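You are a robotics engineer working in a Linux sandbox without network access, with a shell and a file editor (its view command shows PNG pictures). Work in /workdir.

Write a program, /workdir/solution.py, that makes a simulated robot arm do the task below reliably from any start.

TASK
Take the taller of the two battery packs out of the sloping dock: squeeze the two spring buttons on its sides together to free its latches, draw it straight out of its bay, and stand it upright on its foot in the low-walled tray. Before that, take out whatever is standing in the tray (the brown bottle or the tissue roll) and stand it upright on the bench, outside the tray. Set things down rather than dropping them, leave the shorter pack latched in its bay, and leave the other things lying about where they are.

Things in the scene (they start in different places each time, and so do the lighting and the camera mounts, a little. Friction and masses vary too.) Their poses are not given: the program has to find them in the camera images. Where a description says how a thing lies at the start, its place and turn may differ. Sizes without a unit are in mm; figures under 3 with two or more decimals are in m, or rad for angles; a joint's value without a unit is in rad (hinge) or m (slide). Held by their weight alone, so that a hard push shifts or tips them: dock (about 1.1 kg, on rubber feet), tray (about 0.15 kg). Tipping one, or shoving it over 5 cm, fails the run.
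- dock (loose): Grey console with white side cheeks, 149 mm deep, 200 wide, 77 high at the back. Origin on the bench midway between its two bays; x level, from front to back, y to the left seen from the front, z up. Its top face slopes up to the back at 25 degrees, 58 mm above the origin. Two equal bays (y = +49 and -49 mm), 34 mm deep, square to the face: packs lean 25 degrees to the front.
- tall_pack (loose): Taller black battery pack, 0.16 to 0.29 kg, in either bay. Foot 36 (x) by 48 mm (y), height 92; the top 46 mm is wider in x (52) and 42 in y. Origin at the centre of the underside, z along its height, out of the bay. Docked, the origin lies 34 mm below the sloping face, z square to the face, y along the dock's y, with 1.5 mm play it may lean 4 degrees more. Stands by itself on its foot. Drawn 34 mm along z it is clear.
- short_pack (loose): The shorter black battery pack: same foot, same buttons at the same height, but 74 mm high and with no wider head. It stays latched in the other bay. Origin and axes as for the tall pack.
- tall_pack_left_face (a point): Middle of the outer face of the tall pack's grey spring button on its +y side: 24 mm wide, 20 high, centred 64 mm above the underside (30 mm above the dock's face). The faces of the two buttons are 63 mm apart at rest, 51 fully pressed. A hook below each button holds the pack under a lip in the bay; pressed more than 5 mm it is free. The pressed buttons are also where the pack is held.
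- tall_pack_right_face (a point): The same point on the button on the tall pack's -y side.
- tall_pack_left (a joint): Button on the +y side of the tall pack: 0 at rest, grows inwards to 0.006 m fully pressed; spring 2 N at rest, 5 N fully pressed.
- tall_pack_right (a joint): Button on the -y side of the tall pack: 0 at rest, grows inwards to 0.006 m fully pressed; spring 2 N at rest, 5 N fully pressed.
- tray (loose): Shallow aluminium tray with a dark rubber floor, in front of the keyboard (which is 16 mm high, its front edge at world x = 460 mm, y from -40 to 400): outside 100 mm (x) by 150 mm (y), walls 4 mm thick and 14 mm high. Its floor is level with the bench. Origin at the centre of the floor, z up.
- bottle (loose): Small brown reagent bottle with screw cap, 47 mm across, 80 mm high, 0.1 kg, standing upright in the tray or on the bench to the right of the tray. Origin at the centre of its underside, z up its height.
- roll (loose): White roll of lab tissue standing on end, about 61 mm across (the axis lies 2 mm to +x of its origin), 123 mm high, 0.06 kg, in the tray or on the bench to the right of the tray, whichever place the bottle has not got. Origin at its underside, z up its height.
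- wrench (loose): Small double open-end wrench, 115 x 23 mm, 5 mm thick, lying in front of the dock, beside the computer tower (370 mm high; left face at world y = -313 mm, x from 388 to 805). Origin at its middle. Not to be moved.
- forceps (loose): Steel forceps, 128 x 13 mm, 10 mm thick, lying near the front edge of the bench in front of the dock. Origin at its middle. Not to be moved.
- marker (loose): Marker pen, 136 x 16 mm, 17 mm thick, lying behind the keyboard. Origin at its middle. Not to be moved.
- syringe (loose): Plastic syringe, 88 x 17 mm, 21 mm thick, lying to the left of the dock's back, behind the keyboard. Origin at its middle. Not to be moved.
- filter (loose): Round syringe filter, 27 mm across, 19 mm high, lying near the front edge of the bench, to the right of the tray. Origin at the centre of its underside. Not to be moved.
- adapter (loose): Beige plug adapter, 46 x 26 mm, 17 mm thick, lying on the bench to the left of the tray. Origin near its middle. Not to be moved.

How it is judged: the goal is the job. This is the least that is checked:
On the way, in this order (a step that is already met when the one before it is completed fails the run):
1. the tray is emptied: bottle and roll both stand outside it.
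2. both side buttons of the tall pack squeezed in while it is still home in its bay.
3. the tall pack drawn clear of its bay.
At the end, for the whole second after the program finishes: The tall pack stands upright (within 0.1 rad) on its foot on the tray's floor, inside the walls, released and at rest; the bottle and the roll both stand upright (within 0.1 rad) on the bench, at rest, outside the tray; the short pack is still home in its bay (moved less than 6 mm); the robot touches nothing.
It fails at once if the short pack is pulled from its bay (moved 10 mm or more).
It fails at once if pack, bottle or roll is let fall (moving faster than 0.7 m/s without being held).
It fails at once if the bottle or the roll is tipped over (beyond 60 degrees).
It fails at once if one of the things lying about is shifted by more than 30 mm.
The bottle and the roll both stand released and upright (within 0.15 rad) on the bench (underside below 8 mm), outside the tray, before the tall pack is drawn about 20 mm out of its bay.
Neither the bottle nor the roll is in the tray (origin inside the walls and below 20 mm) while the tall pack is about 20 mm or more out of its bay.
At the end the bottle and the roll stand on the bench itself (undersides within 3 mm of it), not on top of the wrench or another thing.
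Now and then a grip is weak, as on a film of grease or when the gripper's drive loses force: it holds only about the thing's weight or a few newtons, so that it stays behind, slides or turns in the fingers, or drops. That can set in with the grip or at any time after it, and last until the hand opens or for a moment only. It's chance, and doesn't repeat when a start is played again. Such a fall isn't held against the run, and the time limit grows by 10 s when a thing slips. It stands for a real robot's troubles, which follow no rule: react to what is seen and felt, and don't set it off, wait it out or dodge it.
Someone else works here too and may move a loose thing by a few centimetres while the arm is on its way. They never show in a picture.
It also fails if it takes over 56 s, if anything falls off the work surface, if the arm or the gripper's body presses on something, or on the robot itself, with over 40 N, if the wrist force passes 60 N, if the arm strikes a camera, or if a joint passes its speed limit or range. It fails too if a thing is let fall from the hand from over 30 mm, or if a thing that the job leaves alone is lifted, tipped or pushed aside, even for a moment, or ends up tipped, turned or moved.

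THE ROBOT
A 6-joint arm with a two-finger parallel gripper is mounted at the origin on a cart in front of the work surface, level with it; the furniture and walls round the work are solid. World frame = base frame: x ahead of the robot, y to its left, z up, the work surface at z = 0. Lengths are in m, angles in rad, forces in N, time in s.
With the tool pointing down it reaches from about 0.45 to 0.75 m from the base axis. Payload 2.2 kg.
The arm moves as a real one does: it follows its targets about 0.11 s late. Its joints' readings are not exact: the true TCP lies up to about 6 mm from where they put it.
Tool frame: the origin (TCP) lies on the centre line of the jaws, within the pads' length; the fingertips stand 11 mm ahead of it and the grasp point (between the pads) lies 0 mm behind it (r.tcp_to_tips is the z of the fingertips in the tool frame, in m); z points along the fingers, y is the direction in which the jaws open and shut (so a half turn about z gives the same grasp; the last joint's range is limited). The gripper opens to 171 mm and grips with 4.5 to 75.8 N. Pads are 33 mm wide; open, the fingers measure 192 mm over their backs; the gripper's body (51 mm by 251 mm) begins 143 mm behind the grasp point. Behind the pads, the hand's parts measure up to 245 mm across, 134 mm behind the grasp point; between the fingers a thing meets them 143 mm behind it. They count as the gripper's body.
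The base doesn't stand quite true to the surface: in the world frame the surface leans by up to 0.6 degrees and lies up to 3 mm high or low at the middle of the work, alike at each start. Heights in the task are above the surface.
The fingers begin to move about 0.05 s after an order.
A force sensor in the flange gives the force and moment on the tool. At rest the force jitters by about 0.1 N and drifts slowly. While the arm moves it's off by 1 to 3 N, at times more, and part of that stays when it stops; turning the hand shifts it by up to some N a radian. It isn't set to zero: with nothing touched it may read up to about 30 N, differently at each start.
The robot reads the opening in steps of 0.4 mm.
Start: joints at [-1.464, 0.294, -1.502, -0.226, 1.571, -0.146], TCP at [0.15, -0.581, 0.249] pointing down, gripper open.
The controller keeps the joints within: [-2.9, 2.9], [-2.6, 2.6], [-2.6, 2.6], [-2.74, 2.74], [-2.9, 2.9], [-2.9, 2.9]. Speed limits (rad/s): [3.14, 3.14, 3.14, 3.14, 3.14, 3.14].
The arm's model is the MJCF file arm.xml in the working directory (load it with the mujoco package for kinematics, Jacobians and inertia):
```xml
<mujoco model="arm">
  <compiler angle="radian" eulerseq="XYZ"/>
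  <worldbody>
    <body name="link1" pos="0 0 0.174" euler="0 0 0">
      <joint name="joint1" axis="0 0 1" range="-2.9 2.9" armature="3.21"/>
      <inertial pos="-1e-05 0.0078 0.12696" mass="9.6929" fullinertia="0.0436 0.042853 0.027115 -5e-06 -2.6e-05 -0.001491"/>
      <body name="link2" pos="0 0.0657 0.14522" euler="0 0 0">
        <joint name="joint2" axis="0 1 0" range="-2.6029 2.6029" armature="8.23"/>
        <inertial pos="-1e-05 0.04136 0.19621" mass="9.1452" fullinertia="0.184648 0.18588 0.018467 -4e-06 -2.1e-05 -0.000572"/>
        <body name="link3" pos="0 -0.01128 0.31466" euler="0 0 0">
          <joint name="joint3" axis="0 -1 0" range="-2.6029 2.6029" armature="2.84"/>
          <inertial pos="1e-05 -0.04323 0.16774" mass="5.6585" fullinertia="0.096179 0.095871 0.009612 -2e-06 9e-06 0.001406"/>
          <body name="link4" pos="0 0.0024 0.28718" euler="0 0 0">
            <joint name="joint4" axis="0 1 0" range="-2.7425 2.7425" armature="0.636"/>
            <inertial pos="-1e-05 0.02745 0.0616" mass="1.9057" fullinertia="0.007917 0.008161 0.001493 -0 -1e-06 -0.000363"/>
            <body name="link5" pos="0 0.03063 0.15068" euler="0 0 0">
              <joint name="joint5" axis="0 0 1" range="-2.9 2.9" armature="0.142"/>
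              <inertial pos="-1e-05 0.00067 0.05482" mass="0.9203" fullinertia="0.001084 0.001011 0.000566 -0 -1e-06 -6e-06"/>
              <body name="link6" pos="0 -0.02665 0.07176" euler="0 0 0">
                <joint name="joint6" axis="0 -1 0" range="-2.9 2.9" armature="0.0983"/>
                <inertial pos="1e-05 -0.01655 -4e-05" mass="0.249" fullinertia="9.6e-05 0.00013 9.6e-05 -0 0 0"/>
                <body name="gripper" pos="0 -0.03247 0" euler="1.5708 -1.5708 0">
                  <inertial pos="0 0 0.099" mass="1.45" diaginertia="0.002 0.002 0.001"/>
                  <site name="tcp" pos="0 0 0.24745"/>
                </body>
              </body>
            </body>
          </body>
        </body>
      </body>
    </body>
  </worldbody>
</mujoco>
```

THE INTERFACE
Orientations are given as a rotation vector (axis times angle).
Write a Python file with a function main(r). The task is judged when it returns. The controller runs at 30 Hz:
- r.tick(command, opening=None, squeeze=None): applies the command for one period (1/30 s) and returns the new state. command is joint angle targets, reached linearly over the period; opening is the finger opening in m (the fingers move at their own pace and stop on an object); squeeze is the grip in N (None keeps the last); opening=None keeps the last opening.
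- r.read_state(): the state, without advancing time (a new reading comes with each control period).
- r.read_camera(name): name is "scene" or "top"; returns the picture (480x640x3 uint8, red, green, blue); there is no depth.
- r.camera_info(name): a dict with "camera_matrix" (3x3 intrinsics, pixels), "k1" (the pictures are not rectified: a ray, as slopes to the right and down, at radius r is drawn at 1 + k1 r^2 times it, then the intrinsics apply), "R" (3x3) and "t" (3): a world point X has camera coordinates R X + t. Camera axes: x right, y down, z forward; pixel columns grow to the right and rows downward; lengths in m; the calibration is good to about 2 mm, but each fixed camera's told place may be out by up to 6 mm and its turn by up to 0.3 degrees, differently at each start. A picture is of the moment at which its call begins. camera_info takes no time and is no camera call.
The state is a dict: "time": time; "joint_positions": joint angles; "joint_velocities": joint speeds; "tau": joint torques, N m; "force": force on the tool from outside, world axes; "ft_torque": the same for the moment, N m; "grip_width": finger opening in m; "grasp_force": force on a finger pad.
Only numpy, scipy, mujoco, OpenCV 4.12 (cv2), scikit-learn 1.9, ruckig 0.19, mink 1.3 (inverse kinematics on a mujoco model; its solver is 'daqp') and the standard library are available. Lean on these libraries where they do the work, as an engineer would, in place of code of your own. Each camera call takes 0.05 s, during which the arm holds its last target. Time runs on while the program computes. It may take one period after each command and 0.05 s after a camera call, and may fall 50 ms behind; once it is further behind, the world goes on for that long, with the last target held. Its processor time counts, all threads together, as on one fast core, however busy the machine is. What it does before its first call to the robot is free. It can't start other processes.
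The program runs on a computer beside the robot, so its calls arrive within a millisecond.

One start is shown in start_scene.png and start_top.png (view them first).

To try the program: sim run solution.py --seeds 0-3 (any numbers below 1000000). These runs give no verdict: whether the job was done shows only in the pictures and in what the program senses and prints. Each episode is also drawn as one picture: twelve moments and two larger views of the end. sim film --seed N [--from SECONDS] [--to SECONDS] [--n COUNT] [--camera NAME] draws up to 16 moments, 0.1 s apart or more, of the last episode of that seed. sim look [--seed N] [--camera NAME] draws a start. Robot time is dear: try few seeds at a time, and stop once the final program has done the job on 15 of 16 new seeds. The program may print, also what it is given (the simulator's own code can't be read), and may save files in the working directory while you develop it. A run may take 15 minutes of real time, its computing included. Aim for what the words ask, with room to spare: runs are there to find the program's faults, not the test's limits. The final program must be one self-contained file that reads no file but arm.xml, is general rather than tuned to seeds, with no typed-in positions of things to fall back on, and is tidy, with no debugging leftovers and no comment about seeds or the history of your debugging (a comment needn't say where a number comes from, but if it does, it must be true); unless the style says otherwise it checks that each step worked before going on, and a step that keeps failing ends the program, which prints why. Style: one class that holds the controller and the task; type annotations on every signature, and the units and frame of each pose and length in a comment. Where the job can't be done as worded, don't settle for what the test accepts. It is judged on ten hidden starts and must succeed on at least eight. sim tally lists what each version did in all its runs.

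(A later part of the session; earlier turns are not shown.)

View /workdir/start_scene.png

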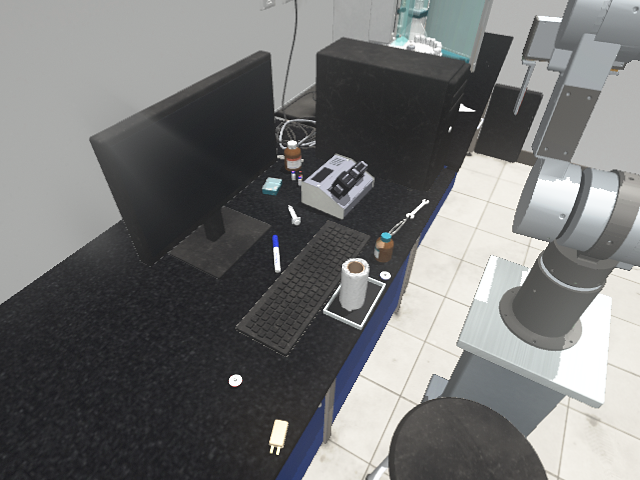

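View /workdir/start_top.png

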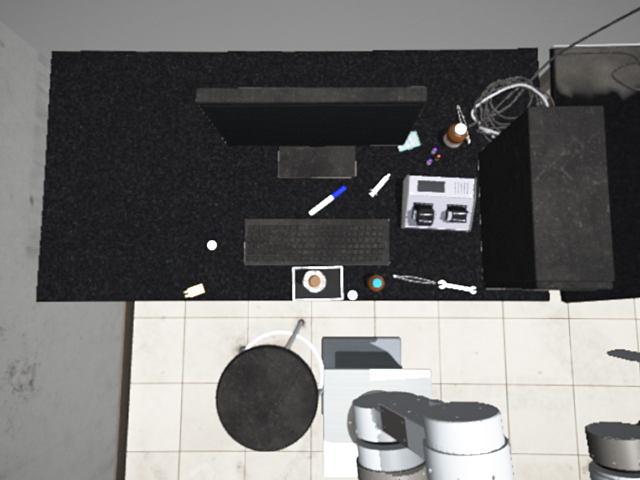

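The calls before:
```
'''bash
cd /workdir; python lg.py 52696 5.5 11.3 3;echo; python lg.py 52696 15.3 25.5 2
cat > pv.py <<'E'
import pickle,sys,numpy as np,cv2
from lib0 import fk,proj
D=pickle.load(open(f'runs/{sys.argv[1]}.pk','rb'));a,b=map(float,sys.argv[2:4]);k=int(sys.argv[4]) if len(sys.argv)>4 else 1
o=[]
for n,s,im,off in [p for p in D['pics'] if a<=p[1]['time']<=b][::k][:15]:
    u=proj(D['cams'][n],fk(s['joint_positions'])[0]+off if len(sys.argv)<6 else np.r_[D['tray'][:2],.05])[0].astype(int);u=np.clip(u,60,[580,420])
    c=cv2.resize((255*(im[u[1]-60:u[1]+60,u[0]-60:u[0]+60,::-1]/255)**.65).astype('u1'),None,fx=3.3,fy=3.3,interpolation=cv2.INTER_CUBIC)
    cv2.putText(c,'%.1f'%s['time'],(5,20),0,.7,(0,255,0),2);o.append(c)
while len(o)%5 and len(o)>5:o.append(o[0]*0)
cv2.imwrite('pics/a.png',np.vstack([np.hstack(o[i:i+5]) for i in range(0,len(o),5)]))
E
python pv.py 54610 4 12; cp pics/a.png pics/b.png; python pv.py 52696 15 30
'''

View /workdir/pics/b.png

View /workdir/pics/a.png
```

```text
5.51 [400.2 317.8  85.9] [-0.2 -0.1 -9.6] [-20.1   0.0   0.0] F [0.0 0.0 0.0] M [0.0 0.0 0.0] w 97.1 g 0.0
5.61 [400.3 317.8  76.0] [-0.2 -0.1 -9.6] [-20.1   0.0   0.0] F [ 0.0 -0.1 -0.5] M [-0.2 -0.2  0.1] w 97.1 g 0.0
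5.71 [400.4 317.8  66.0] [-0.3 -0.2 -9.6] [-20.1   0.0   0.0] F [-0.1  0.4 -0.9] M [-0.1 -0.2  0.0] w 97.1 g 0.0
5.81 [400.5 317.9  56.0] [-0.4 -0.2 -9.6] [-20.1   0.0   0.0] F [-0.8 -0.6 -0.7] M [-0.2 -0.1  0.2] w 97.1 g 0.0
5.91 [400.5 317.9  46.0] [-0.4 -0.2 -7.9] [-20.1   0.0   0.0] F [ 0.1  0.1 -1.0] M [-0.0 -0.2 -0.0] w 97.1 g 0.0
6.01 [399.6 317.3  37.1] [ 0.5  0.4 -1.1] [-20.1   0.0   0.0] F [-0.5  0.1 -2.7] M [ 0.1 -0.2 -0.1] w 97.1 g 0.0
6.16 [400.2 317.7  35.6] [-0.1 -0.1  0.4] [-20.1   0.0   0.0] F [ 0.4  0.4 -0.6] M [ 0.2 -0.4  0.0] w 96.4 g 0.0
6.26 [400.4 317.8  36.1] [-0.3 -0.2 -0.1] [-20.1   0.0   0.0] F [ 0.0  0.3 -1.3] M [ 0.0 -0.2 -0.1] w 87.3 g 0.0
6.36 [400.6 317.9  36.4] [-0.5 -0.2 -0.4] [-20.1   0.0   0.0] F [ 0.5  0.4 -1.3] M [ 0.0 -0.4  0.0] w 74.8 g 0.0
6.46 [400.3 317.8  36.2] [-0.3 -0.1 -0.2] [-20.1   0.0   0.0] F [ 0.1 -0.4 -1.4] M [-0.1 -0.3  0.2] w 62.4 g 0.0
6.56 [400.3 317.7  36.2] [-0.2 -0.0 -0.2] [-20.1   0.0   0.0] F [-1.3  0.2 -0.8] M [-1.8  2.0  0.0] w 49.5 g 0.8
6.66 [400.2 317.7  36.2] [-0.1 -0.0 -0.2] [-20.1   0.0   0.0] F [ 0.1  0.0 -1.8] M [ 0.0 -0.5  0.1] w 46.5 g 20.0
6.81 [400.2 317.7  36.2] [-0.1 -0.0  0.2] [-20.1   0.0   0.0] F [ 0.2  0.1 -1.6] M [ 0.1 -0.6  0.0] w 46.5 g 20.0
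6.91 [399.7 317.4  36.3] [0.3 0.3 5.5] [-20.1   0.0   0.0] F [-0.0 -0.3 -3.3] M [ 0.1 -0.6  0.1] w 46.5 g 20.0
7.01 [397.9 316.4  40.0] [ 2.2  1.3 11.5] [-20.1   0.0   0.0] F [-1.4 -0.1 -3.4] M [-0.4  0.5 -0.1] w 46.5 g 20.0
7.11 [399.1 317.1  50.8] [1.0 0.6 9.8] [-20.1   0.0   0.0] F [-0.8  0.0 -1.5] M [-0.2 -0.3  0.1] w 46.5 g 20.0
7.21 [400.4 317.9  61.3] [-0.4 -0.3  2.6] [-20.1   0.0   0.0] F [-0.1 -0.7 -1.3] M [-0.3  0.0  0.2] w 46.5 g 20.0
7.31 [401.1 318.3  65.5] [-1.0 -0.6 -1.5] [-20.1   0.0   0.0] F [ 0.4  0.4 -0.6] M [ 0.1 -0.5  0.0] w 46.5 g 20.0
7.41 [399.6 317.4  64.0] [0.5 0.2 0.0] [-20.1   0.0   0.0] F [-0.2 -0.9 -2.5] M [-0.7  0.5  0.1] w 46.5 g 20.0
7.51 [399.7 317.4  63.7] [0.4 0.2 0.3] [-20.1   0.0   0.0] F [ 0.1 -0.5 -2.1] M [-0.3 -0.3  0.1] w 46.5 g 20.0
7.61 [399.6 317.5  63.6] [0.5 0.6 0.4] [-20.1   0.0   0.0] F [ 0.1 -0.5 -1.9] M [-0.3 -0.3  0.2] w 46.5 g 20.0
7.76 [400.2 318.8  63.9] [0.3 5.0 0.1] [-20.1   0.0   0.0] F [ 0.4 -0.8 -2.0] M [-0.7 -0.2  0.2] w 46.5 g 20.0
7.91 [400.8 327.6  64.1] [ 0.7 10.1 -0.1] [-20.1   0.0   0.0] F [-0.7 -0.7 -1.5] M [-0.0  0.6  0.2] w 46.5 g 20.0
8.06 [401.7 343.0  64.0] [ 0.9 10.7 -0.0] [-20.1   0.0   0.0] F [-1.1  0.3 -2.0] M [ 1.0  0.7 -0.0] w 46.5 g 20.0
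8.21 [402.6 358.9  63.8] [ 1.1 10.9  0.2] [-20.1   0.0   0.0] F [-1.0  0.7 -1.2] M [1.3 0.8 0.2] w 46.5 g 20.0
8.36 [403.7 374.7  63.7] [ 1.2 11.1  0.3] [-20.1   0.0   0.0] F [-1.4  0.5 -1.2] M [1.2 1.0 0.2] w 46.5 g 20.0
8.51 [404.8 390.5  63.6] [ 1.2 11.2  0.4] [-20.1   0.0   0.0] F [-1.2  0.9 -1.5] M [1.3 1.2 0.2] w 46.5 g 20.0
8.66 [405.9 406.3  63.5] [ 1.2 11.0  0.5] [-20.1   0.0   0.0] F [-1.5  0.9 -1.5] M [1.5 1.1 0.2] w 46.5 g 20.0
8.81 [406.9 421.1  63.4] [0.9 6.7 0.6] [-20.1   0.0   0.0] F [-1.6  0.9 -1.9] M [1.5 1.0 0.2] w 46.5 g 20.0
8.96 [407.5 428.7  63.4] [0.5 1.3 0.6] [-20.1   0.0   0.0] F [-0.5  1.1 -2.1] M [ 1.4  0.2 -0.0] w 46.5 g 20.0
9.11 [407.8 429.5  63.7] [0.2 0.5 0.3] [-20.1   0.0   0.0] F [-0.0  0.5 -2.4] M [ 0.2 -0.1  0.1] w 46.5 g 20.0
9.21 [407.9 429.5  63.7] [0.1 0.5 0.3] [-20.1   0.0   0.0] F [-0.0 -0.2 -2.5] M [-0.1 -0.4  0.1] w 46.5 g 20.0
9.31 [408.0 429.6  63.8] [-0.0  0.4 -0.2] [-20.1   0.0   0.0] F [ 0.1 -0.4 -2.1] M [-0.1 -0.4  0.2] w 46.5 g 20.0
9.41 [408.2 429.9  63.7] [-0.2  0.1 -3.5] [-20.1   0.0   0.0] F [ 0.6 -0.6 -1.9] M [-0.3 -0.2  0.3] w 46.5 g 20.0
9.51 [409.0 430.6  61.3] [-1.0 -0.6 -5.1] [-20.1   0.0   0.0] F [ 0.2 -0.4 -1.8] M [ 0.0 -0.5  0.2] w 46.5 g 20.0
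9.61 [408.3 430.1  56.3] [-0.3 -0.1 -4.1] [-20.1   0.0   0.0] F [ 0.2 -0.4 -1.6] M [-0.3  0.1  0.1] w 46.5 g 20.0
9.71 [407.9 429.8  51.6] [ 0.1  0.2 -3.5] [-20.1   0.0   0.0] F [-0.6  0.3 -2.3] M [-0.2 -0.0  0.0] w 46.5 g 20.0
9.81 [408.1 430.0  47.9] [-0.1  0.0 -2.8] [-20.1   0.0   0.0] F [ 0.1  0.1 -1.7] M [-0.0 -0.2 -0.0] w 46.5 g 20.0
9.91 [407.6 429.6  44.6] [0.4 0.4 0.4] [-20.1   0.0   0.0] F [-0.7  0.1 -2.8] M [-0.2  0.1 -0.0] w 46.5 g 20.0
10.01 [407.9 429.9  44.5] [ 0.1  0.1 -0.9] [-20.1   0.0   0.0] F [-0.5  0.5 -2.4] M [-0.1  0.0 -0.1] w 46.5 g 20.0
10.11 [408.6 430.5  44.5] [-0.6 -0.5 -2.3] [-20.1   0.0   0.0] F [-0.3  0.9 -1.5] M [ 0.2 -0.0 -0.2] w 46.5 g 20.0
10.21 [408.2 430.1  42.4] [-0.2 -0.1 -1.8] [-20.1   0.0   0.0] F [-0.2 -0.4 -1.5] M [-0.2  0.1  0.0] w 46.5 g 20.0
10.31 [408.0 430.0  40.6] [ 0.0  0.0 -1.4] [-20.1   0.0   0.0] F [-0.3 -0.5 -1.8] M [-0.1  0.1  0.1] w 46.5 g 20.0
10.41 [408.0 430.0  39.1] [-0.0 -0.0 -1.5] [-20.1   0.0   0.0] F [-0.8 -0.4 -1.8] M [-0.2  0.2 -0.0] w 46.5 g 20.0
10.51 [408.0 430.0  37.6] [-0.0 -0.0 -1.5] [-20.1   0.0   0.0] F [-0.3  0.3 -1.8] M [-0.0 -0.0 -0.1] w 46.5 g 20.0
10.61 [408.0 430.0  36.1] [-0.0 -0.0 -1.5] [-20.1   0.0   0.0] F [-0.5 -0.2 -1.7] M [-0.3  0.2  0.0] w 46.5 g 20.0
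10.71 [408.9 430.7  35.8] [-0.4 -0.3  0.0] [-20.1  -0.1   0.1] F [-1.6 -1.3  5.3] M [-3.9  3.7 -0.1] w 46.5 g 20.0
10.81 [408.6 430.5  35.2] [-0.1 -0.1  0.6] [-20.1  -0.1   0.1] F [-0.4 -0.1 -0.8] M [-0.1 -0.2 -0.0] w 49.5 g 0.0
10.91 [408.3 430.2  34.9] [0.3 0.2 0.9] [-20.1  -0.1   0.1] F [-0.7 -0.6 -0.5] M [-0.2  0.1  0.1] w 60.5 g 0.0
11.01 [408.3 430.3  35.2] [0.3 0.2 0.6] [-20.1  -0.1   0.1] F [-0.8 -0.2 -1.2] M [-0.2  0.2  0.0] w 73.0 g 0.0
11.11 [408.4 430.3  35.4] [0.1 0.1 0.3] [-20.1  -0.1   0.1] F [-0.4 -0.5 -0.7] M [-0.2 -0.1  0.1] w 84.3 g 0.0
11.21 [408.4 430.3  35.5] [0.2 0.1 0.3] [-20.1  -0.1   0.1] F [-0.4 -0.6 -1.0] M [-0.2  0.1  0.2] w 86.6 g 0.0

15.32 [ 563.6 -132.1  156.8] [-0.6  0.1 -1.1] [  6.5 -28.5  -0.0] F [0.0 0.0 0.0] M [0.0 0.0 0.0] w 82.0 g 0.0
15.38 [ 563.4 -132.0  156.5] [-0.4 -0.5  0.4] [  6.5 -28.5  -0.0] F [-0.3  0.6  0.1] M [0.1 0.1 0.1] w 82.0 g 0.0
15.45 [ 563.0 -132.1  156.2] [ 0.0 -0.7  1.1] [  6.5 -28.5   0.0] F [-0.3  0.1 -0.6] M [0.0 0.1 0.1] w 82.0 g 0.0
15.52 [ 562.7 -132.2  156.5] [ 0.3 -0.5  0.7] [  6.5 -28.5   0.0] F [-0.4 -0.2  0.1] M [-0.2  0.2  0.1] w 82.0 g 0.0
15.58 [ 562.9 -132.4  157.1] [ 0.2 -0.3  0.1] [  6.5 -28.5   0.0] F [-0.6  0.4  0.2] M [-0.1 -0.1 -0.1] w 82.0 g 0.0
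15.65 [ 562.8 -132.5  157.0] [ 0.9 -0.2 -1.1] [  6.5 -28.5   0.0] F [-0.7  0.1 -0.1] M [-0.0  0.3 -0.0] w 82.0 g 0.0
15.72 [ 563.5 -132.6  157.1] [ 2.6  0.3 -5.6] [  6.5 -28.5   0.0] F [-0.8  1.3  0.4] M [0.3 0.3 0.0] w 82.0 g 0.0
15.78 [ 565.8 -133.0  155.7] [  3.8   1.0 -10.6] [  6.5 -28.5   0.0] F [-0.8  0.0  0.8] M [ 0.1 -0.3 -0.1] w 82.0 g 0.0
15.85 [ 568.8 -132.8  150.3] [  4.4   1.2 -11.9] [  6.5 -28.5   0.0] F [-0.0 -0.3  0.4] M [-0.0 -0.2  0.0] w 82.0 g 0.0
15.92 [ 571.7 -132.3  142.4] [  5.1   1.1 -10.7] [  6.5 -28.5   0.0] F [-0.8  0.0 -0.4] M [-0.2  0.4 -0.2] w 82.0 g 0.0
15.98 [ 575.0 -131.7  134.8] [ 5.4  1.0 -9.8] [  6.5 -28.5   0.0] F [ 0.0  0.2 -0.5] M [-0.2  0.3 -0.0] w 82.0 g 0.0
16.05 [ 578.5 -131.3  127.8] [ 5.4  0.9 -9.4] [  6.5 -28.5   0.0] F [-1.3  0.3  0.3] M [-0.1  0.4 -0.2] w 82.0 g 0.0
16.12 [ 582.1 -130.8  121.0] [ 5.4  0.9 -9.3] [  6.5 -28.5   0.0] F [-0.8 -0.1  1.2] M [-0.3  0.1 -0.2] w 82.0 g 0.0
16.18 [ 585.8 -130.4  114.3] [ 5.4  0.9 -9.3] [  6.5 -28.5   0.0] F [-0.0 -0.6  0.4] M [-0.4  0.1 -0.1] w 82.0 g 0.0
16.25 [ 589.4 -130.0  107.6] [ 5.4  0.9 -9.2] [  6.5 -28.5   0.0] F [-0.5 -0.1  0.1] M [ 0.0  0.2 -0.1] w 82.0 g 0.0
16.32 [ 593.0 -129.6  100.9] [ 5.4  0.9 -9.1] [  6.5 -28.5   0.0] F [-0.6 -0.4 -0.3] M [-0.3  0.3 -0.3] w 82.0 g 0.0
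16.38 [ 596.6 -129.2   94.2] [ 5.3  0.9 -9.0] [  6.5 -28.5   0.0] F [-0.5 -0.2  0.3] M [-0.3  0.2 -0.2] w 82.0 g 0.0
16.45 [ 600.1 -128.8   87.4] [ 4.5  0.8 -7.3] [  6.5 -28.5   0.0] F [ 0.0 -0.3  0.7] M [-0.4  0.0 -0.2] w 82.0 g 0.0
16.52 [ 602.9 -128.3   81.0] [ 2.7  0.4 -2.7] [  6.5 -28.5   0.0] F [ 0.4  0.1 -0.4] M [-0.2 -0.1 -0.0] w 82.0 g 0.0
16.58 [ 604.1 -127.9   76.6] [ 1.6 -0.0  1.6] [  6.5 -28.5   0.0] F [-0.1  0.8 -2.1] M [ 0.1  0.6 -0.4] w 82.0 g 0.0
16.65 [ 604.8 -127.8   76.1] [ 0.9 -0.1  2.1] [  6.5 -28.5   0.0] F [ 0.3 -0.2 -1.1] M [-0.1  0.4  0.0] w 82.0 g 0.0
16.72 [ 605.5 -127.9   77.5] [0.2 0.0 0.7] [  6.5 -28.5   0.0] F [ 0.4 -0.5  0.5] M [-0.3 -0.5  0.0] w 82.0 g 0.0
16.78 [ 605.6 -128.0   77.9] [0.1 0.1 0.2] [  6.5 -28.5   0.0] F [-0.2 -0.6 -0.7] M [-0.3  0.3  0.1] w 82.0 g 0.0
16.85 [ 605.8 -128.1   78.5] [-0.2  0.2 -0.4] [  6.5 -28.5   0.0] F [-0.2 -0.4  0.2] M [-0.4 -0.1 -0.2] w 82.0 g 0.0
16.92 [ 605.8 -128.0   78.5] [-0.1  0.2 -0.4] [  6.5 -28.5   0.0] F [-0.3 -0.6 -0.5] M [-0.2  0.3 -0.0] w 81.6 g 0.0
16.98 [ 605.8 -128.0   78.5] [-0.2  0.2 -0.4] [  6.5 -28.5   0.0] F [-0.2 -0.5 -0.5] M [-0.1  0.2 -0.1] w 76.0 g 0.0
17.05 [ 605.8 -128.0   78.5] [-0.1  0.1 -0.4] [  6.5 -28.5   0.0] F [-0.4 -0.4 -0.3] M [-0.2  0.1 -0.1] w 69.2 g 0.0
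17.12 [ 605.8 -128.0   78.5] [-0.2  0.1 -0.4] [  6.5 -28.5   0.0] F [-0.2 -0.5 -0.3] M [-0.1  0.0  0.0] w 65.8 g 0.0
17.18 [ 605.9 -127.8   78.5] [-0.2 -0.1 -0.4] [  6.5 -28.5   0.0] F [-0.7  0.8 -0.3] M [1.8 0.5 1.1] w 63.5 g 0.3
17.25 [ 605.9 -127.9   78.5] [-0.2  0.0 -0.4] [  6.5 -28.5   0.0] F [-0.2 -0.3 -0.7] M [0.3 0.3 0.3] w 61.6 g 2.4
17.32 [ 605.9 -127.8   78.5] [-0.2 -0.0 -0.4] [  6.5 -28.5   0.0] F [-0.6 -0.1 -0.7] M [0.6 0.6 0.4] w 59.3 g 2.9
17.38 [ 605.9 -127.9   78.5] [-0.2  0.0 -0.4] [  6.5 -28.5   0.0] F [-0.5 -0.3 -0.3] M [0.7 0.2 0.4] w 57.5 g 3.4
17.45 [ 605.9 -127.8   78.5] [-0.2 -0.0 -0.4] [  6.5 -28.5   0.0] F [-1.0 -0.1 -0.2] M [1.1 0.7 0.6] w 55.6 g 3.9
17.52 [ 605.9 -127.9   78.5] [-0.2  0.0 -0.4] [  6.5 -28.5   0.0] F [-1.1 -0.1 -0.1] M [1.2 0.6 0.4] w 53.7 g 4.4
17.58 [ 605.9 -127.9   78.5] [-0.2  0.0 -0.4] [  6.5 -28.5   0.0] F [-1.1  0.1 -0.1] M [1.2 1.0 0.5] w 51.4 g 4.9
17.65 [ 605.9 -127.7   78.5] [-0.2 -0.1 -0.4] [  6.5 -28.5   0.0] F [-2.0  0.5  0.3] M [2.6 2.1 1.3] w 50.3 g 25.0
17.72 [ 605.9 -127.7   78.5] [-0.2 -0.1 -0.4] [  6.5 -28.5   0.0] F [-1.6  0.2  0.4] M [2.8 2.1 1.3] w 50.3 g 25.0
17.78 [ 605.9 -127.7   78.5] [-0.2 -0.1 -0.4] [  6.5 -28.5   0.0] F [-1.5  0.8  0.7] M [2.7 2.2 1.3] w 50.3 g 25.0
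17.85 [ 605.9 -127.7   78.5] [-0.2 -0.1 -0.4] [  6.5 -28.5   0.0] F [-2.1  0.5  0.6] M [2.8 2.2 1.4] w 50.3 g 25.0
17.92 [ 605.9 -127.7   78.5] [-0.2 -0.0 -0.4] [  6.5 -28.5   0.0] F [-2.4  0.5  1.4] M [3.0 2.3 1.7] w 50.3 g 25.0
17.98 [ 605.9 -127.7   78.5] [-0.2 -0.0 -0.4] [  6.5 -28.5   0.0] F [-2.6  0.7  1.5] M [3.2 2.4 1.7] w 50.3 g 25.0
18.05 [ 605.9 -127.7   78.5] [-0.2  0.0 -0.4] [  6.5 -28.5   0.0] F [-2.4  0.7  1.6] M [3.4 2.7 1.8] w 50.3 g 25.0
18.12 [ 605.9 -127.7   78.5] [-0.2  0.0 -0.4] [  6.5 -28.5   0.0] F [-2.9  0.3  1.8] M [3.5 2.8 1.8] w 50.3 g 24.9
18.18 [ 605.9 -127.7   78.5] [-0.2  0.0 -0.3] [  6.5 -28.5   0.0] F [-2.7  0.7  2.1] M [3.6 2.8 1.9] w 50.3 g 24.9
18.25 [ 605.9 -127.7   78.5] [-0.8 -0.1  0.9] [  6.5 -28.5   0.0] F [-3.0  0.5  2.3] M [3.6 2.8 1.9] w 50.3 g 24.9
18.32 [ 605.7 -127.7   78.6] [-1.8 -0.2  3.4] [  6.5 -28.5   0.0] F [ 2.5 -0.6 -2.4] M [-0.8 -6.7 -0.8] w 50.3 g 25.0
18.38 [ 604.8 -127.2   80.1] [-2.1 -0.9  4.5] [  6.5 -28.5   0.0] F [ 3.6  0.5 -2.4] M [ 1.0 -9.0 -0.2] w 50.3 g 25.0
18.45 [ 603.5 -127.3   82.9] [-2.1 -0.9  4.4] [  6.5 -28.5   0.0] F [ 3.1  0.5 -1.9] M [ 1.3 -7.4  0.1] w 50.3 g 25.0
18.52 [ 602.1 -127.8   85.9] [-1.9 -0.6  4.0] [  6.5 -28.5   0.0] F [ 2.3  0.5 -1.5] M [ 0.5 -5.3 -0.0] w 50.3 g 25.0
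18.58 [ 600.8 -128.2   88.8] [-1.8 -0.3  3.8] [  6.5 -28.5   0.0] F [ 1.9  0.5 -1.6] M [ 0.5 -4.4 -0.2] w 50.3 g 25.0
18.65 [ 599.5 -128.4   91.5] [-1.8 -0.2  3.8] [  6.5 -28.5   0.0] F [ 1.8  0.2 -2.2] M [ 0.4 -4.1 -0.2] w 50.3 g 25.0
18.72 [ 598.2 -128.6   94.2] [-1.7 -0.2  3.8] [  6.5 -28.5   0.0] F [ 2.6  0.0 -2.2] M [ 0.4 -4.2  0.1] w 50.3 g 25.0
18.78 [ 597.0 -128.8   96.8] [-1.7 -0.1  3.8] [  6.5 -28.5   0.0] F [ 2.2  0.1 -1.6] M [ 0.3 -3.9  0.0] w 50.3 g 25.0
18.85 [ 595.7 -128.9   99.4] [-1.7 -0.1  3.9] [  6.5 -28.5   0.0] F [ 1.1  0.0 -2.2] M [ 0.4 -3.6 -0.2] w 50.3 g 25.0
18.92 [ 594.4 -129.1  102.1] [-1.7 -0.1  3.9] [  6.5 -28.5   0.0] F [ 1.4 -0.0 -1.7] M [ 0.4 -3.4  0.0] w 50.3 g 25.0
18.98 [ 593.2 -129.2  104.7] [-1.7 -0.1  3.9] [  6.5 -28.5   0.0] F [ 1.4  0.1 -1.5] M [ 0.2 -2.9  0.1] w 50.3 g 25.0
19.05 [ 591.9 -129.4  107.4] [-1.6 -0.1  4.0] [  6.5 -28.5   0.0] F [ 1.2  1.1 -2.6] M [ 0.6 -2.6 -0.0] w 50.3 g 25.0
19.12 [ 590.5 -129.6  109.8] [-1.5  0.0  4.1] [  6.5 -28.5   0.0] F [ 0.6 -0.1 -1.4] M [-0.4  1.9 -0.0] w 50.3 g 25.0
19.18 [ 588.8 -129.9  111.9] [-1.0  0.2  4.7] [  6.5 -28.5   0.0] F [-0.5  0.3 -2.7] M [-0.7  3.2 -0.3] w 50.3 g 25.0
19.25 [ 587.9 -129.9  114.8] [-0.6  0.1  3.1] [  6.5 -28.5   0.0] F [-0.2  0.5 -2.8] M [-0.3  2.8 -0.0] w 50.3 g 25.0
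19.32 [ 587.4 -130.1  117.6] [-0.2  0.3  0.4] [  6.5 -28.5   0.0] F [-0.2  0.3 -1.6] M [-0.3  2.5  0.0] w 50.3 g 25.0
19.38 [ 587.4 -130.1  118.8] [-0.2  0.3 -0.7] [  6.5 -28.5   0.0] F [ 0.1  0.2 -1.6] M [-0.4  2.3 -0.0] w 50.3 g 25.0
19.45 [ 587.1 -130.0  118.2] [ 0.1  0.2 -0.2] [  6.5 -28.5   0.0] F [-0.0 -0.1 -2.4] M [-0.6  3.0 -0.0] w 50.3 g 25.0
19.52 [ 587.1 -130.0  118.2] [ 0.1  0.1 -0.2] [  6.5 -28.5   0.0] F [-0.5 -0.0 -2.3] M [-0.6  3.0 -0.2] w 50.3 g 25.0
19.58 [ 587.2 -129.9  118.3] [ 0.0  0.1 -0.2] [  6.5 -28.5   0.0] F [-0.2 -0.5 -1.9] M [-0.5  2.7 -0.1] w 50.3 g 25.0
19.75 [ 587.1 -129.8  117.9] [0.1 0.1 0.5] [  6.5 -28.5   0.0] F [-0.1 -0.0 -1.9] M [-0.7  2.7  0.0] w 50.3 g 25.0
19.82 [ 587.0 -129.8  117.8] [0.2 0.3 3.3] [  6.5 -28.5   0.0] F [-0.0 -0.2 -1.8] M [-0.7  2.4 -0.1] w 50.3 g 25.0
19.88 [ 586.2 -129.6  117.8] [ 1.0  1.0 10.7] [  6.5 -28.5   0.0] F [-0.3 -0.1 -3.5] M [-0.9  3.6 -0.2] w 50.3 g 25.0
19.95 [ 585.3 -128.8  121.2] [ 1.9  1.6 19.6] [  6.5 -28.5   0.0] F [-0.4  0.1 -5.1] M [-1.1  4.6 -0.3] w 50.3 g 25.0
20.02 [ 585.1 -127.5  130.5] [ 2.1  2.1 25.8] [  6.5 -28.5   0.0] F [-0.5  0.4 -3.6] M [-0.8  4.1 -0.3] w 50.3 g 25.0
20.08 [ 585.5 -126.0  145.0] [ 1.7  2.5 27.6] [  6.5 -28.5   0.0] F [-0.5  0.2 -3.2] M [-0.8  3.6 -0.3] w 50.3 g 25.0
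20.15 [ 585.9 -124.1  162.1] [ 1.3  2.3 25.0] [  6.5 -28.5   0.0] F [-0.3  1.1 -1.4] M [-0.4  2.8 -0.2] w 50.3 g 25.0
20.22 [ 586.3 -122.3  179.1] [-0.4  3.2 18.7] [  6.3 -28.3   0.0] F [-0.6 -0.5 -0.8] M [-0.5  2.4 -0.1] w 50.3 g 25.0
20.28 [ 586.2 -120.7  193.5] [-3.9  7.4  9.7] [  6.0 -27.4   0.0] F [-0.2 -2.1  0.1] M [-1.6  0.7 -0.8] w 50.3 g 25.0
20.35 [ 583.6 -116.9  201.8] [-5.6 14.6  3.0] [  5.6 -26.0   0.0] F [-0.8 -1.4 -0.7] M [-2.0  1.0 -1.4] w 50.3 g 25.0
20.42 [ 579.1 -108.5  204.2] [-5.4 22.1  0.4] [  5.3 -24.4   0.0] F [-0.4 -1.7 -1.0] M [-2.8  2.4 -1.6] w 50.3 g 25.0
20.48 [574.7 -94.8 204.5] [-5.3 27.5 -0.2] [  5.0 -22.8   0.0] F [-0.9 -1.9 -1.3] M [-2.6  1.7 -1.6] w 50.3 g 25.0
20.55 [570.2 -76.7 203.7] [-5.0 29.4  0.4] [  4.7 -21.2   0.0] F [-0.8 -1.4 -0.7] M [-1.6  1.2 -1.0] w 50.3 g 25.0
20.62 [565.6 -56.6 202.8] [-4.7 29.3  1.0] [  4.3 -19.6   0.0] F [-1.9 -0.5 -2.4] M [-0.3  0.8 -0.6] w 50.3 g 25.0
20.68 [561.2 -36.4 202.4] [-4.7 29.1  1.1] [  4.0 -18.0   0.0] F [-2.1  0.2 -2.5] M [-0.0 -0.1 -0.8] w 50.3 g 25.0
20.75 [556.9 -16.2 202.2] [-4.7 28.9  1.0] [  3.7 -16.4   0.0] F [-1.4 -0.3 -0.9] M [-0.3 -0.6 -1.0] w 50.3 g 25.0
20.82 [552.6   3.9 201.9] [-4.6 28.9  1.0] [  3.4 -14.8   0.0] F [-1.4 -0.9 -1.4] M [-0.0 -1.2 -1.0] w 50.3 g 25.0
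20.88 [548.2  23.9 201.6] [-4.5 28.8  1.1] [  3.0 -13.2   0.0] F [-1.0  0.2 -1.4] M [ 0.2 -2.0 -1.2] w 50.3 g 25.0
20.95 [543.9  43.8 201.3] [-4.4 28.9  1.2] [  2.7 -11.6   0.0] F [-0.8  0.8 -1.0] M [-0.1 -2.4 -1.4] w 50.3 g 25.0
21.02 [539.5  63.8 200.9] [-4.3 28.9  1.2] [  2.4 -10.0   0.0] F [-1.9 -0.3 -1.4] M [-0.0 -3.0 -1.4] w 50.3 g 25.0
21.08 [535.1  83.7 200.7] [-4.2 29.0  1.2] [ 2.1 -8.4  0.0] F [-1.0 -0.0 -1.7] M [-0.1 -3.3 -1.6] w 50.3 g 25.0
21.15 [531.0 103.7 201.1] [-4.4 29.0  0.5] [ 1.7 -6.8  0.0] F [-2.1  0.7 -1.9] M [ 0.5 -4.5 -1.8] w 50.3 g 25.0
21.22 [526.8 123.6 201.0] [-4.5 28.9  0.4] [ 1.4 -5.2  0.0] F [-0.5  0.7 -1.6] M [-0.1 -5.3 -1.6] w 50.3 g 25.0
21.28 [522.4 143.4 200.5] [-4.3 26.9  0.6] [ 1.1 -3.6  0.0] F [-1.6  1.1 -1.5] M [ 0.2 -5.5 -1.9] w 50.3 g 25.0
21.35 [517.9 162.2 200.0] [-4.5 22.2  0.4] [ 0.8 -2.0  0.0] F [-1.5  2.5 -0.5] M [ 1.5 -6.2 -1.9] w 50.3 g 25.0
21.42 [513.7 177.9 199.6] [-7.4 18.8 -2.2] [ 0.7 -0.9  0.0] F [-1.1  1.7 -0.4] M [ 1.0 -7.1 -2.0] w 50.3 g 25.0
21.48 [509.1 190.9 198.5] [-14.0  18.5  -8.8] [ 0.6 -0.5  0.0] F [0.4 1.1 1.0] M [ 0.1 -9.4 -2.3] w 50.3 g 25.0
21.55 [501.5 203.2 194.4] [-20.7  20.3 -17.6] [ 0.6 -0.4  0.0] F [ 1.4 -0.9  1.8] M [ -1.0 -10.4  -2.3] w 50.3 g 25.0
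21.62 [489.5 217.0 185.0] [-23.7  20.9 -25.1] [ 0.5 -0.3  0.0] F [ 0.3 -0.0  2.2] M [ -0.4 -10.0  -2.3] w 50.3 g 25.0
21.68 [474.1 231.5 169.9] [-23.3  20.8 -28.7] [ 0.4 -0.3  0.0] F [-1.0  0.9  0.4] M [-0.2 -8.2 -2.1] w 50.3 g 25.0
21.75 [458.0 245.7 151.6] [-22.3  21.0 -28.4] [ 0.3 -0.2  0.0] F [-2.2 -0.5  1.2] M [-0.5 -7.8 -2.1] w 50.3 g 25.0
21.82 [442.0 259.8 132.4] [-19.9  20.2 -24.2] [ 0.2 -0.2  0.0] F [-1.5  2.0 -0.4] M [ 0.0 -7.7 -2.3] w 50.3 g 25.0
21.88 [426.4 273.2 114.7] [-14.2  16.6 -16.5] [ 0.2 -0.1  0.0] F [-2.3  1.1 -1.4] M [ 1.0 -6.8 -2.4] w 50.3 g 25.0
21.95 [413.3 284.2 100.9] [-5.9 10.4 -7.6] [ 0.1 -0.1  0.0] F [-3.3  3.7 -2.7] M [ 1.9 -5.6 -2.2] w 50.3 g 25.0
22.02 [405.2 291.2  92.7] [ 0.8  4.7 -0.7] [ 0.0 -0.0  0.0] F [-3.6  2.3 -2.6] M [ 1.8 -5.4 -2.3] w 50.3 g 25.0
22.08 [402.9 294.4  90.1] [3.1 1.6 1.9] [-0.0 -0.0  0.0] F [-3.9  2.2 -2.5] M [ 1.1 -5.8 -2.8] w 50.3 g 25.0
22.15 [404.7 295.6  91.5] [1.3 0.4 0.5] [-0.0 -0.0  0.0] F [-1.9 -0.1  0.2] M [ 0.1 -8.1 -2.3] w 50.3 g 25.0
22.22 [406.1 295.8  92.6] [-0.1  0.2 -0.6] [-0.0 -0.0  0.0] F [-1.2  0.9  0.2] M [ 0.0 -8.7 -2.4] w 50.3 g 25.0
22.28 [406.0 295.9  92.5] [-0.0  0.1 -0.5] [-0.0 -0.0  0.0] F [-1.8  0.6 -0.6] M [-0.1 -7.8 -2.4] w 50.3 g 25.0
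22.35 [406.2 295.8  92.6] [-0.2  0.2 -0.6] [-0.0 -0.0  0.0] F [-2.0  0.4 -0.1] M [-0.4 -8.1 -2.4] w 50.3 g 25.0
22.52 [406.4 295.8  92.7] [-0.4  0.2 -0.7] [-0.0 -0.0  0.0] F [-2.0  0.6 -0.4] M [-0.1 -8.0 -2.4] w 50.3 g 25.0
22.58 [406.4 295.8  92.5] [-0.4  0.2 -0.5] [-0.0 -0.0  0.0] F [-2.3  0.5 -0.8] M [-0.1 -7.8 -2.5] w 50.3 g 25.0
22.65 [406.3 295.7  92.3] [-0.3  0.3 -0.3] [-0.0 -0.0  0.0] F [-1.9  0.6 -1.1] M [-0.2 -8.0 -2.5] w 50.3 g 25.0
22.72 [406.2 295.8  92.1] [-0.2  0.2 -0.5] [-0.0 -0.0  0.0] F [-2.4  1.0 -1.2] M [-0.1 -8.0 -2.5] w 50.3 g 25.0
22.78 [406.3 296.0  92.1] [-0.3  0.0 -2.6] [-0.0 -0.0  0.0] F [-2.1  0.5 -0.9] M [-0.2 -7.6 -2.5] w 50.3 g 25.0
22.85 [407.3 296.5  91.7] [-1.3 -0.5 -4.9] [-0.0 -0.0  0.0] F [-1.9  0.7 -0.1] M [ 0.2 -8.1 -2.4] w 50.3 g 25.0
22.92 [407.6 296.7  89.6] [-1.6 -0.7 -5.5] [-0.0 -0.0  0.0] F [-1.2  1.0  0.9] M [-0.2 -8.4 -2.2] w 50.3 g 25.0
22.98 [406.6 296.2  85.8] [-0.6 -0.2 -4.4] [-0.0 -0.0  0.0] F [-2.1  1.0 -0.1] M [-0.4 -7.7 -2.5] w 50.3 g 25.0
23.05 [405.9 295.9  82.4] [ 0.1  0.1 -3.5] [-0.0 -0.0  0.0] F [-1.9  0.2 -0.1] M [-0.5 -7.7 -2.2] w 50.3 g 25.0
23.12 [406.0 295.9  79.7] [ 0.0  0.1 -3.6] [-0.0 -0.0  0.0] F [-1.9  0.6 -0.8] M [-0.3 -8.0 -2.3] w 50.3 g 25.0
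23.18 [406.1 296.0  77.3] [-0.1 -0.0 -3.5] [-0.0 -0.0  0.0] F [-1.6 -0.1 -0.2] M [-0.5 -8.1 -2.1] w 50.3 g 25.0
23.25 [406.1 296.0  74.7] [-0.1  0.0 -1.7] [-0.0 -0.0  0.0] F [-1.8  0.1 -0.1] M [-0.4 -8.0 -2.3] w 50.3 g 25.0
23.32 [405.5 295.7  72.6] [0.5 0.3 0.3] [-0.0 -0.0  0.0] F [-2.0 -0.6 -1.3] M [-0.6 -7.9 -2.3] w 50.3 g 25.0
23.38 [405.5 295.7  72.2] [ 0.5  0.3 -0.1] [-0.0 -0.0  0.0] F [-2.4 -0.2 -0.7] M [-0.6 -7.5 -2.2] w 50.3 g 25.0
23.45 [406.4 296.2  72.8] [-0.4 -0.2 -1.7] [-0.0 -0.0  0.0] F [-1.6  0.1  0.1] M [-0.1 -8.2 -2.2] w 50.3 g 25.0
23.52 [406.8 296.4  72.5] [-0.8 -0.4 -2.3] [-0.0 -0.0  0.0] F [-1.8 -0.1 -0.1] M [-0.1 -8.3 -2.3] w 50.3 g 25.0
23.58 [406.3 296.2  71.1] [-0.3 -0.2 -1.9] [-0.0 -0.0  0.0] F [-1.7  0.2  0.2] M [-0.5 -7.9 -2.4] w 50.3 g 25.0
23.65 [406.0 296.0  69.7] [-0.0 -0.0 -1.5] [-0.0 -0.0  0.0] F [-1.4 -0.1 -0.2] M [-0.4 -7.9 -2.1] w 50.3 g 25.0
23.72 [406.0 296.0  68.6] [ 0.0 -0.0 -1.5] [-0.0 -0.0  0.0] F [-2.2  0.1 -0.1] M [-0.4 -7.8 -2.3] w 50.3 g 25.0
23.78 [406.0 296.1  67.6] [-0.0 -0.1 -1.5] [-0.0 -0.0  0.0] F [-1.6  0.3 -0.1] M [-0.3 -8.1 -2.2] w 50.3 g 25.0
23.85 [406.1 296.1  66.6] [-0.1 -0.1 -1.5] [-0.0 -0.0  0.0] F [-1.4  0.5 -0.4] M [-0.1 -8.2 -2.2] w 50.3 g 25.0
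23.92 [406.0 296.0  65.6] [-0.0 -0.0 -1.5] [-0.0 -0.0  0.0] F [-1.5  0.2 -1.1] M [-0.3 -8.2 -2.1] w 50.3 g 25.0
23.98 [406.0 296.0  64.6] [-0.0 -0.0 -1.5] [-0.0 -0.0  0.0] F [-1.3  0.1 -1.0] M [-0.1 -8.2 -2.1] w 50.3 g 25.0
24.05 [406.0 296.0  63.6] [-0.0 -0.0 -1.5] [-0.0 -0.0  0.0] F [-1.0 -0.0 -0.5] M [-0.3 -8.1 -2.2] w 50.3 g 25.0
24.12 [406.0 296.0  62.6] [-0.0 -0.0 -1.5] [-0.0 -0.0  0.0] F [-1.3 -0.0 -0.4] M [-0.3 -8.2 -2.0] w 50.3 g 25.0
24.18 [406.0 296.0  61.6] [-0.0 -0.0 -1.5] [-0.0 -0.0  0.0] F [-1.5  0.2 -0.4] M [-0.2 -8.0 -2.2] w 50.3 g 25.0
24.25 [406.0 296.0  60.6] [-0.0 -0.0 -1.5] [-0.0 -0.0  0.0] F [-1.5 -0.1 -0.5] M [-0.4 -8.0 -2.1] w 50.3 g 25.0
24.32 [406.0 296.0  59.6] [-0.0 -0.0 -1.5] [-0.0 -0.0  0.0] F [-1.0  0.4 -0.7] M [-0.2 -8.3 -2.0] w 50.3 g 25.0
24.38 [406.0 296.0  58.6] [-0.0 -0.0 -1.4] [-0.0 -0.0  0.0] F [-1.1 -0.2 -0.2] M [-0.4 -8.0 -2.2] w 50.3 g 25.0
24.45 [406.0 296.0  57.6] [ 0.0 -0.0 -0.6] [-0.0 -0.0  0.0] F [-1.7 -0.4 -0.7] M [-0.5 -8.1 -2.1] w 50.3 g 25.0
24.62 [405.9 296.0  56.9] [0.1 0.0 0.1] [-0.0 -0.0  0.0] F [-1.2  0.5 -0.5] M [-0.2 -8.2 -2.2] w 51.0 g 8.2
24.68 [406.0 296.0  56.9] [-0.0 -0.0  0.1] [-0.0 -0.0  0.0] F [-1.3  0.3 -0.4] M [-0.4 -8.2 -2.1] w 56.3 g 3.6
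24.75 [405.9 296.0  56.9] [0.1 0.0 0.1] [-0.0 -0.0  0.0] F [-1.7 -0.1  0.8] M [-0.7 -7.6 -2.2] w 64.3 g 0.0
24.82 [406.6 296.3  57.5] [-0.6 -0.3 -0.5] [-0.0 -0.0  0.0] F [-1.3 -0.2  2.8] M [-0.2 -8.2 -2.1] w 72.6 g 0.0
24.88 [406.2 296.1  57.1] [-0.2 -0.1 -0.1] [-0.0 -0.0  0.0] F [-1.6 -0.5  1.3] M [-0.6 -7.6 -2.2] w 80.9 g 0.0
24.95 [406.4 296.2  57.3] [-0.4 -0.2 -0.3] [-0.0 -0.0  0.0] F [-1.7 -0.1  1.9] M [-0.4 -7.9 -2.2] w 87.7 g 0.0
25.02 [406.4 296.2  57.3] [-0.4 -0.2 -0.3] [-0.0 -0.0  0.0] F [-1.6 -0.0  2.2] M [-0.2 -8.1 -2.2] w 89.2 g 0.0
25.08 [406.2 296.2  57.2] [-0.2 -0.2 -0.2] [-0.0 -0.0  0.0] F [-1.6  0.0  1.7] M [-0.5 -7.6 -2.1] w 90.0 g 0.0
25.15 [406.5 296.3  57.4] [-0.5 -0.3 -0.4] [-0.0 -0.0  0.0] F [-1.3  0.3  2.4] M [-0.2 -8.0 -2.2] w 90.0 g 0.0
25.22 [406.3 296.2  57.2] [-0.3 -0.2  0.2] [-0.0 -0.0  0.0] F [-1.8  0.4  1.9] M [-0.3 -7.7 -2.4] w 90.0 g 0.0
25.28 [406.1 296.1  57.1] [-0.1 -0.1  3.0] [-0.0 -0.0  0.0] F [-1.3  0.4  2.6] M [-0.0 -8.2 -2.4] w 90.0 g 0.0
25.35 [404.7 295.3  57.4] [ 1.3  0.7 10.1] [-0.0 -0.0  0.0] F [-1.3  0.3  0.7] M [-0.2 -8.2 -2.2] w 90.0 g 0.0
25.42 [403.1 294.5  60.9] [ 2.9  1.5 18.7] [-0.0 -0.0  0.0] F [-1.5  0.5 -0.9] M [-0.2 -7.9 -2.4] w 90.0 g 0.0
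25.48 [402.9 294.4  70.4] [ 3.1  1.6 24.2] [-0.0 -0.0  0.0] F [-1.4  0.4  0.0] M [-0.1 -8.2 -2.3] w 90.0 g 0.0
```

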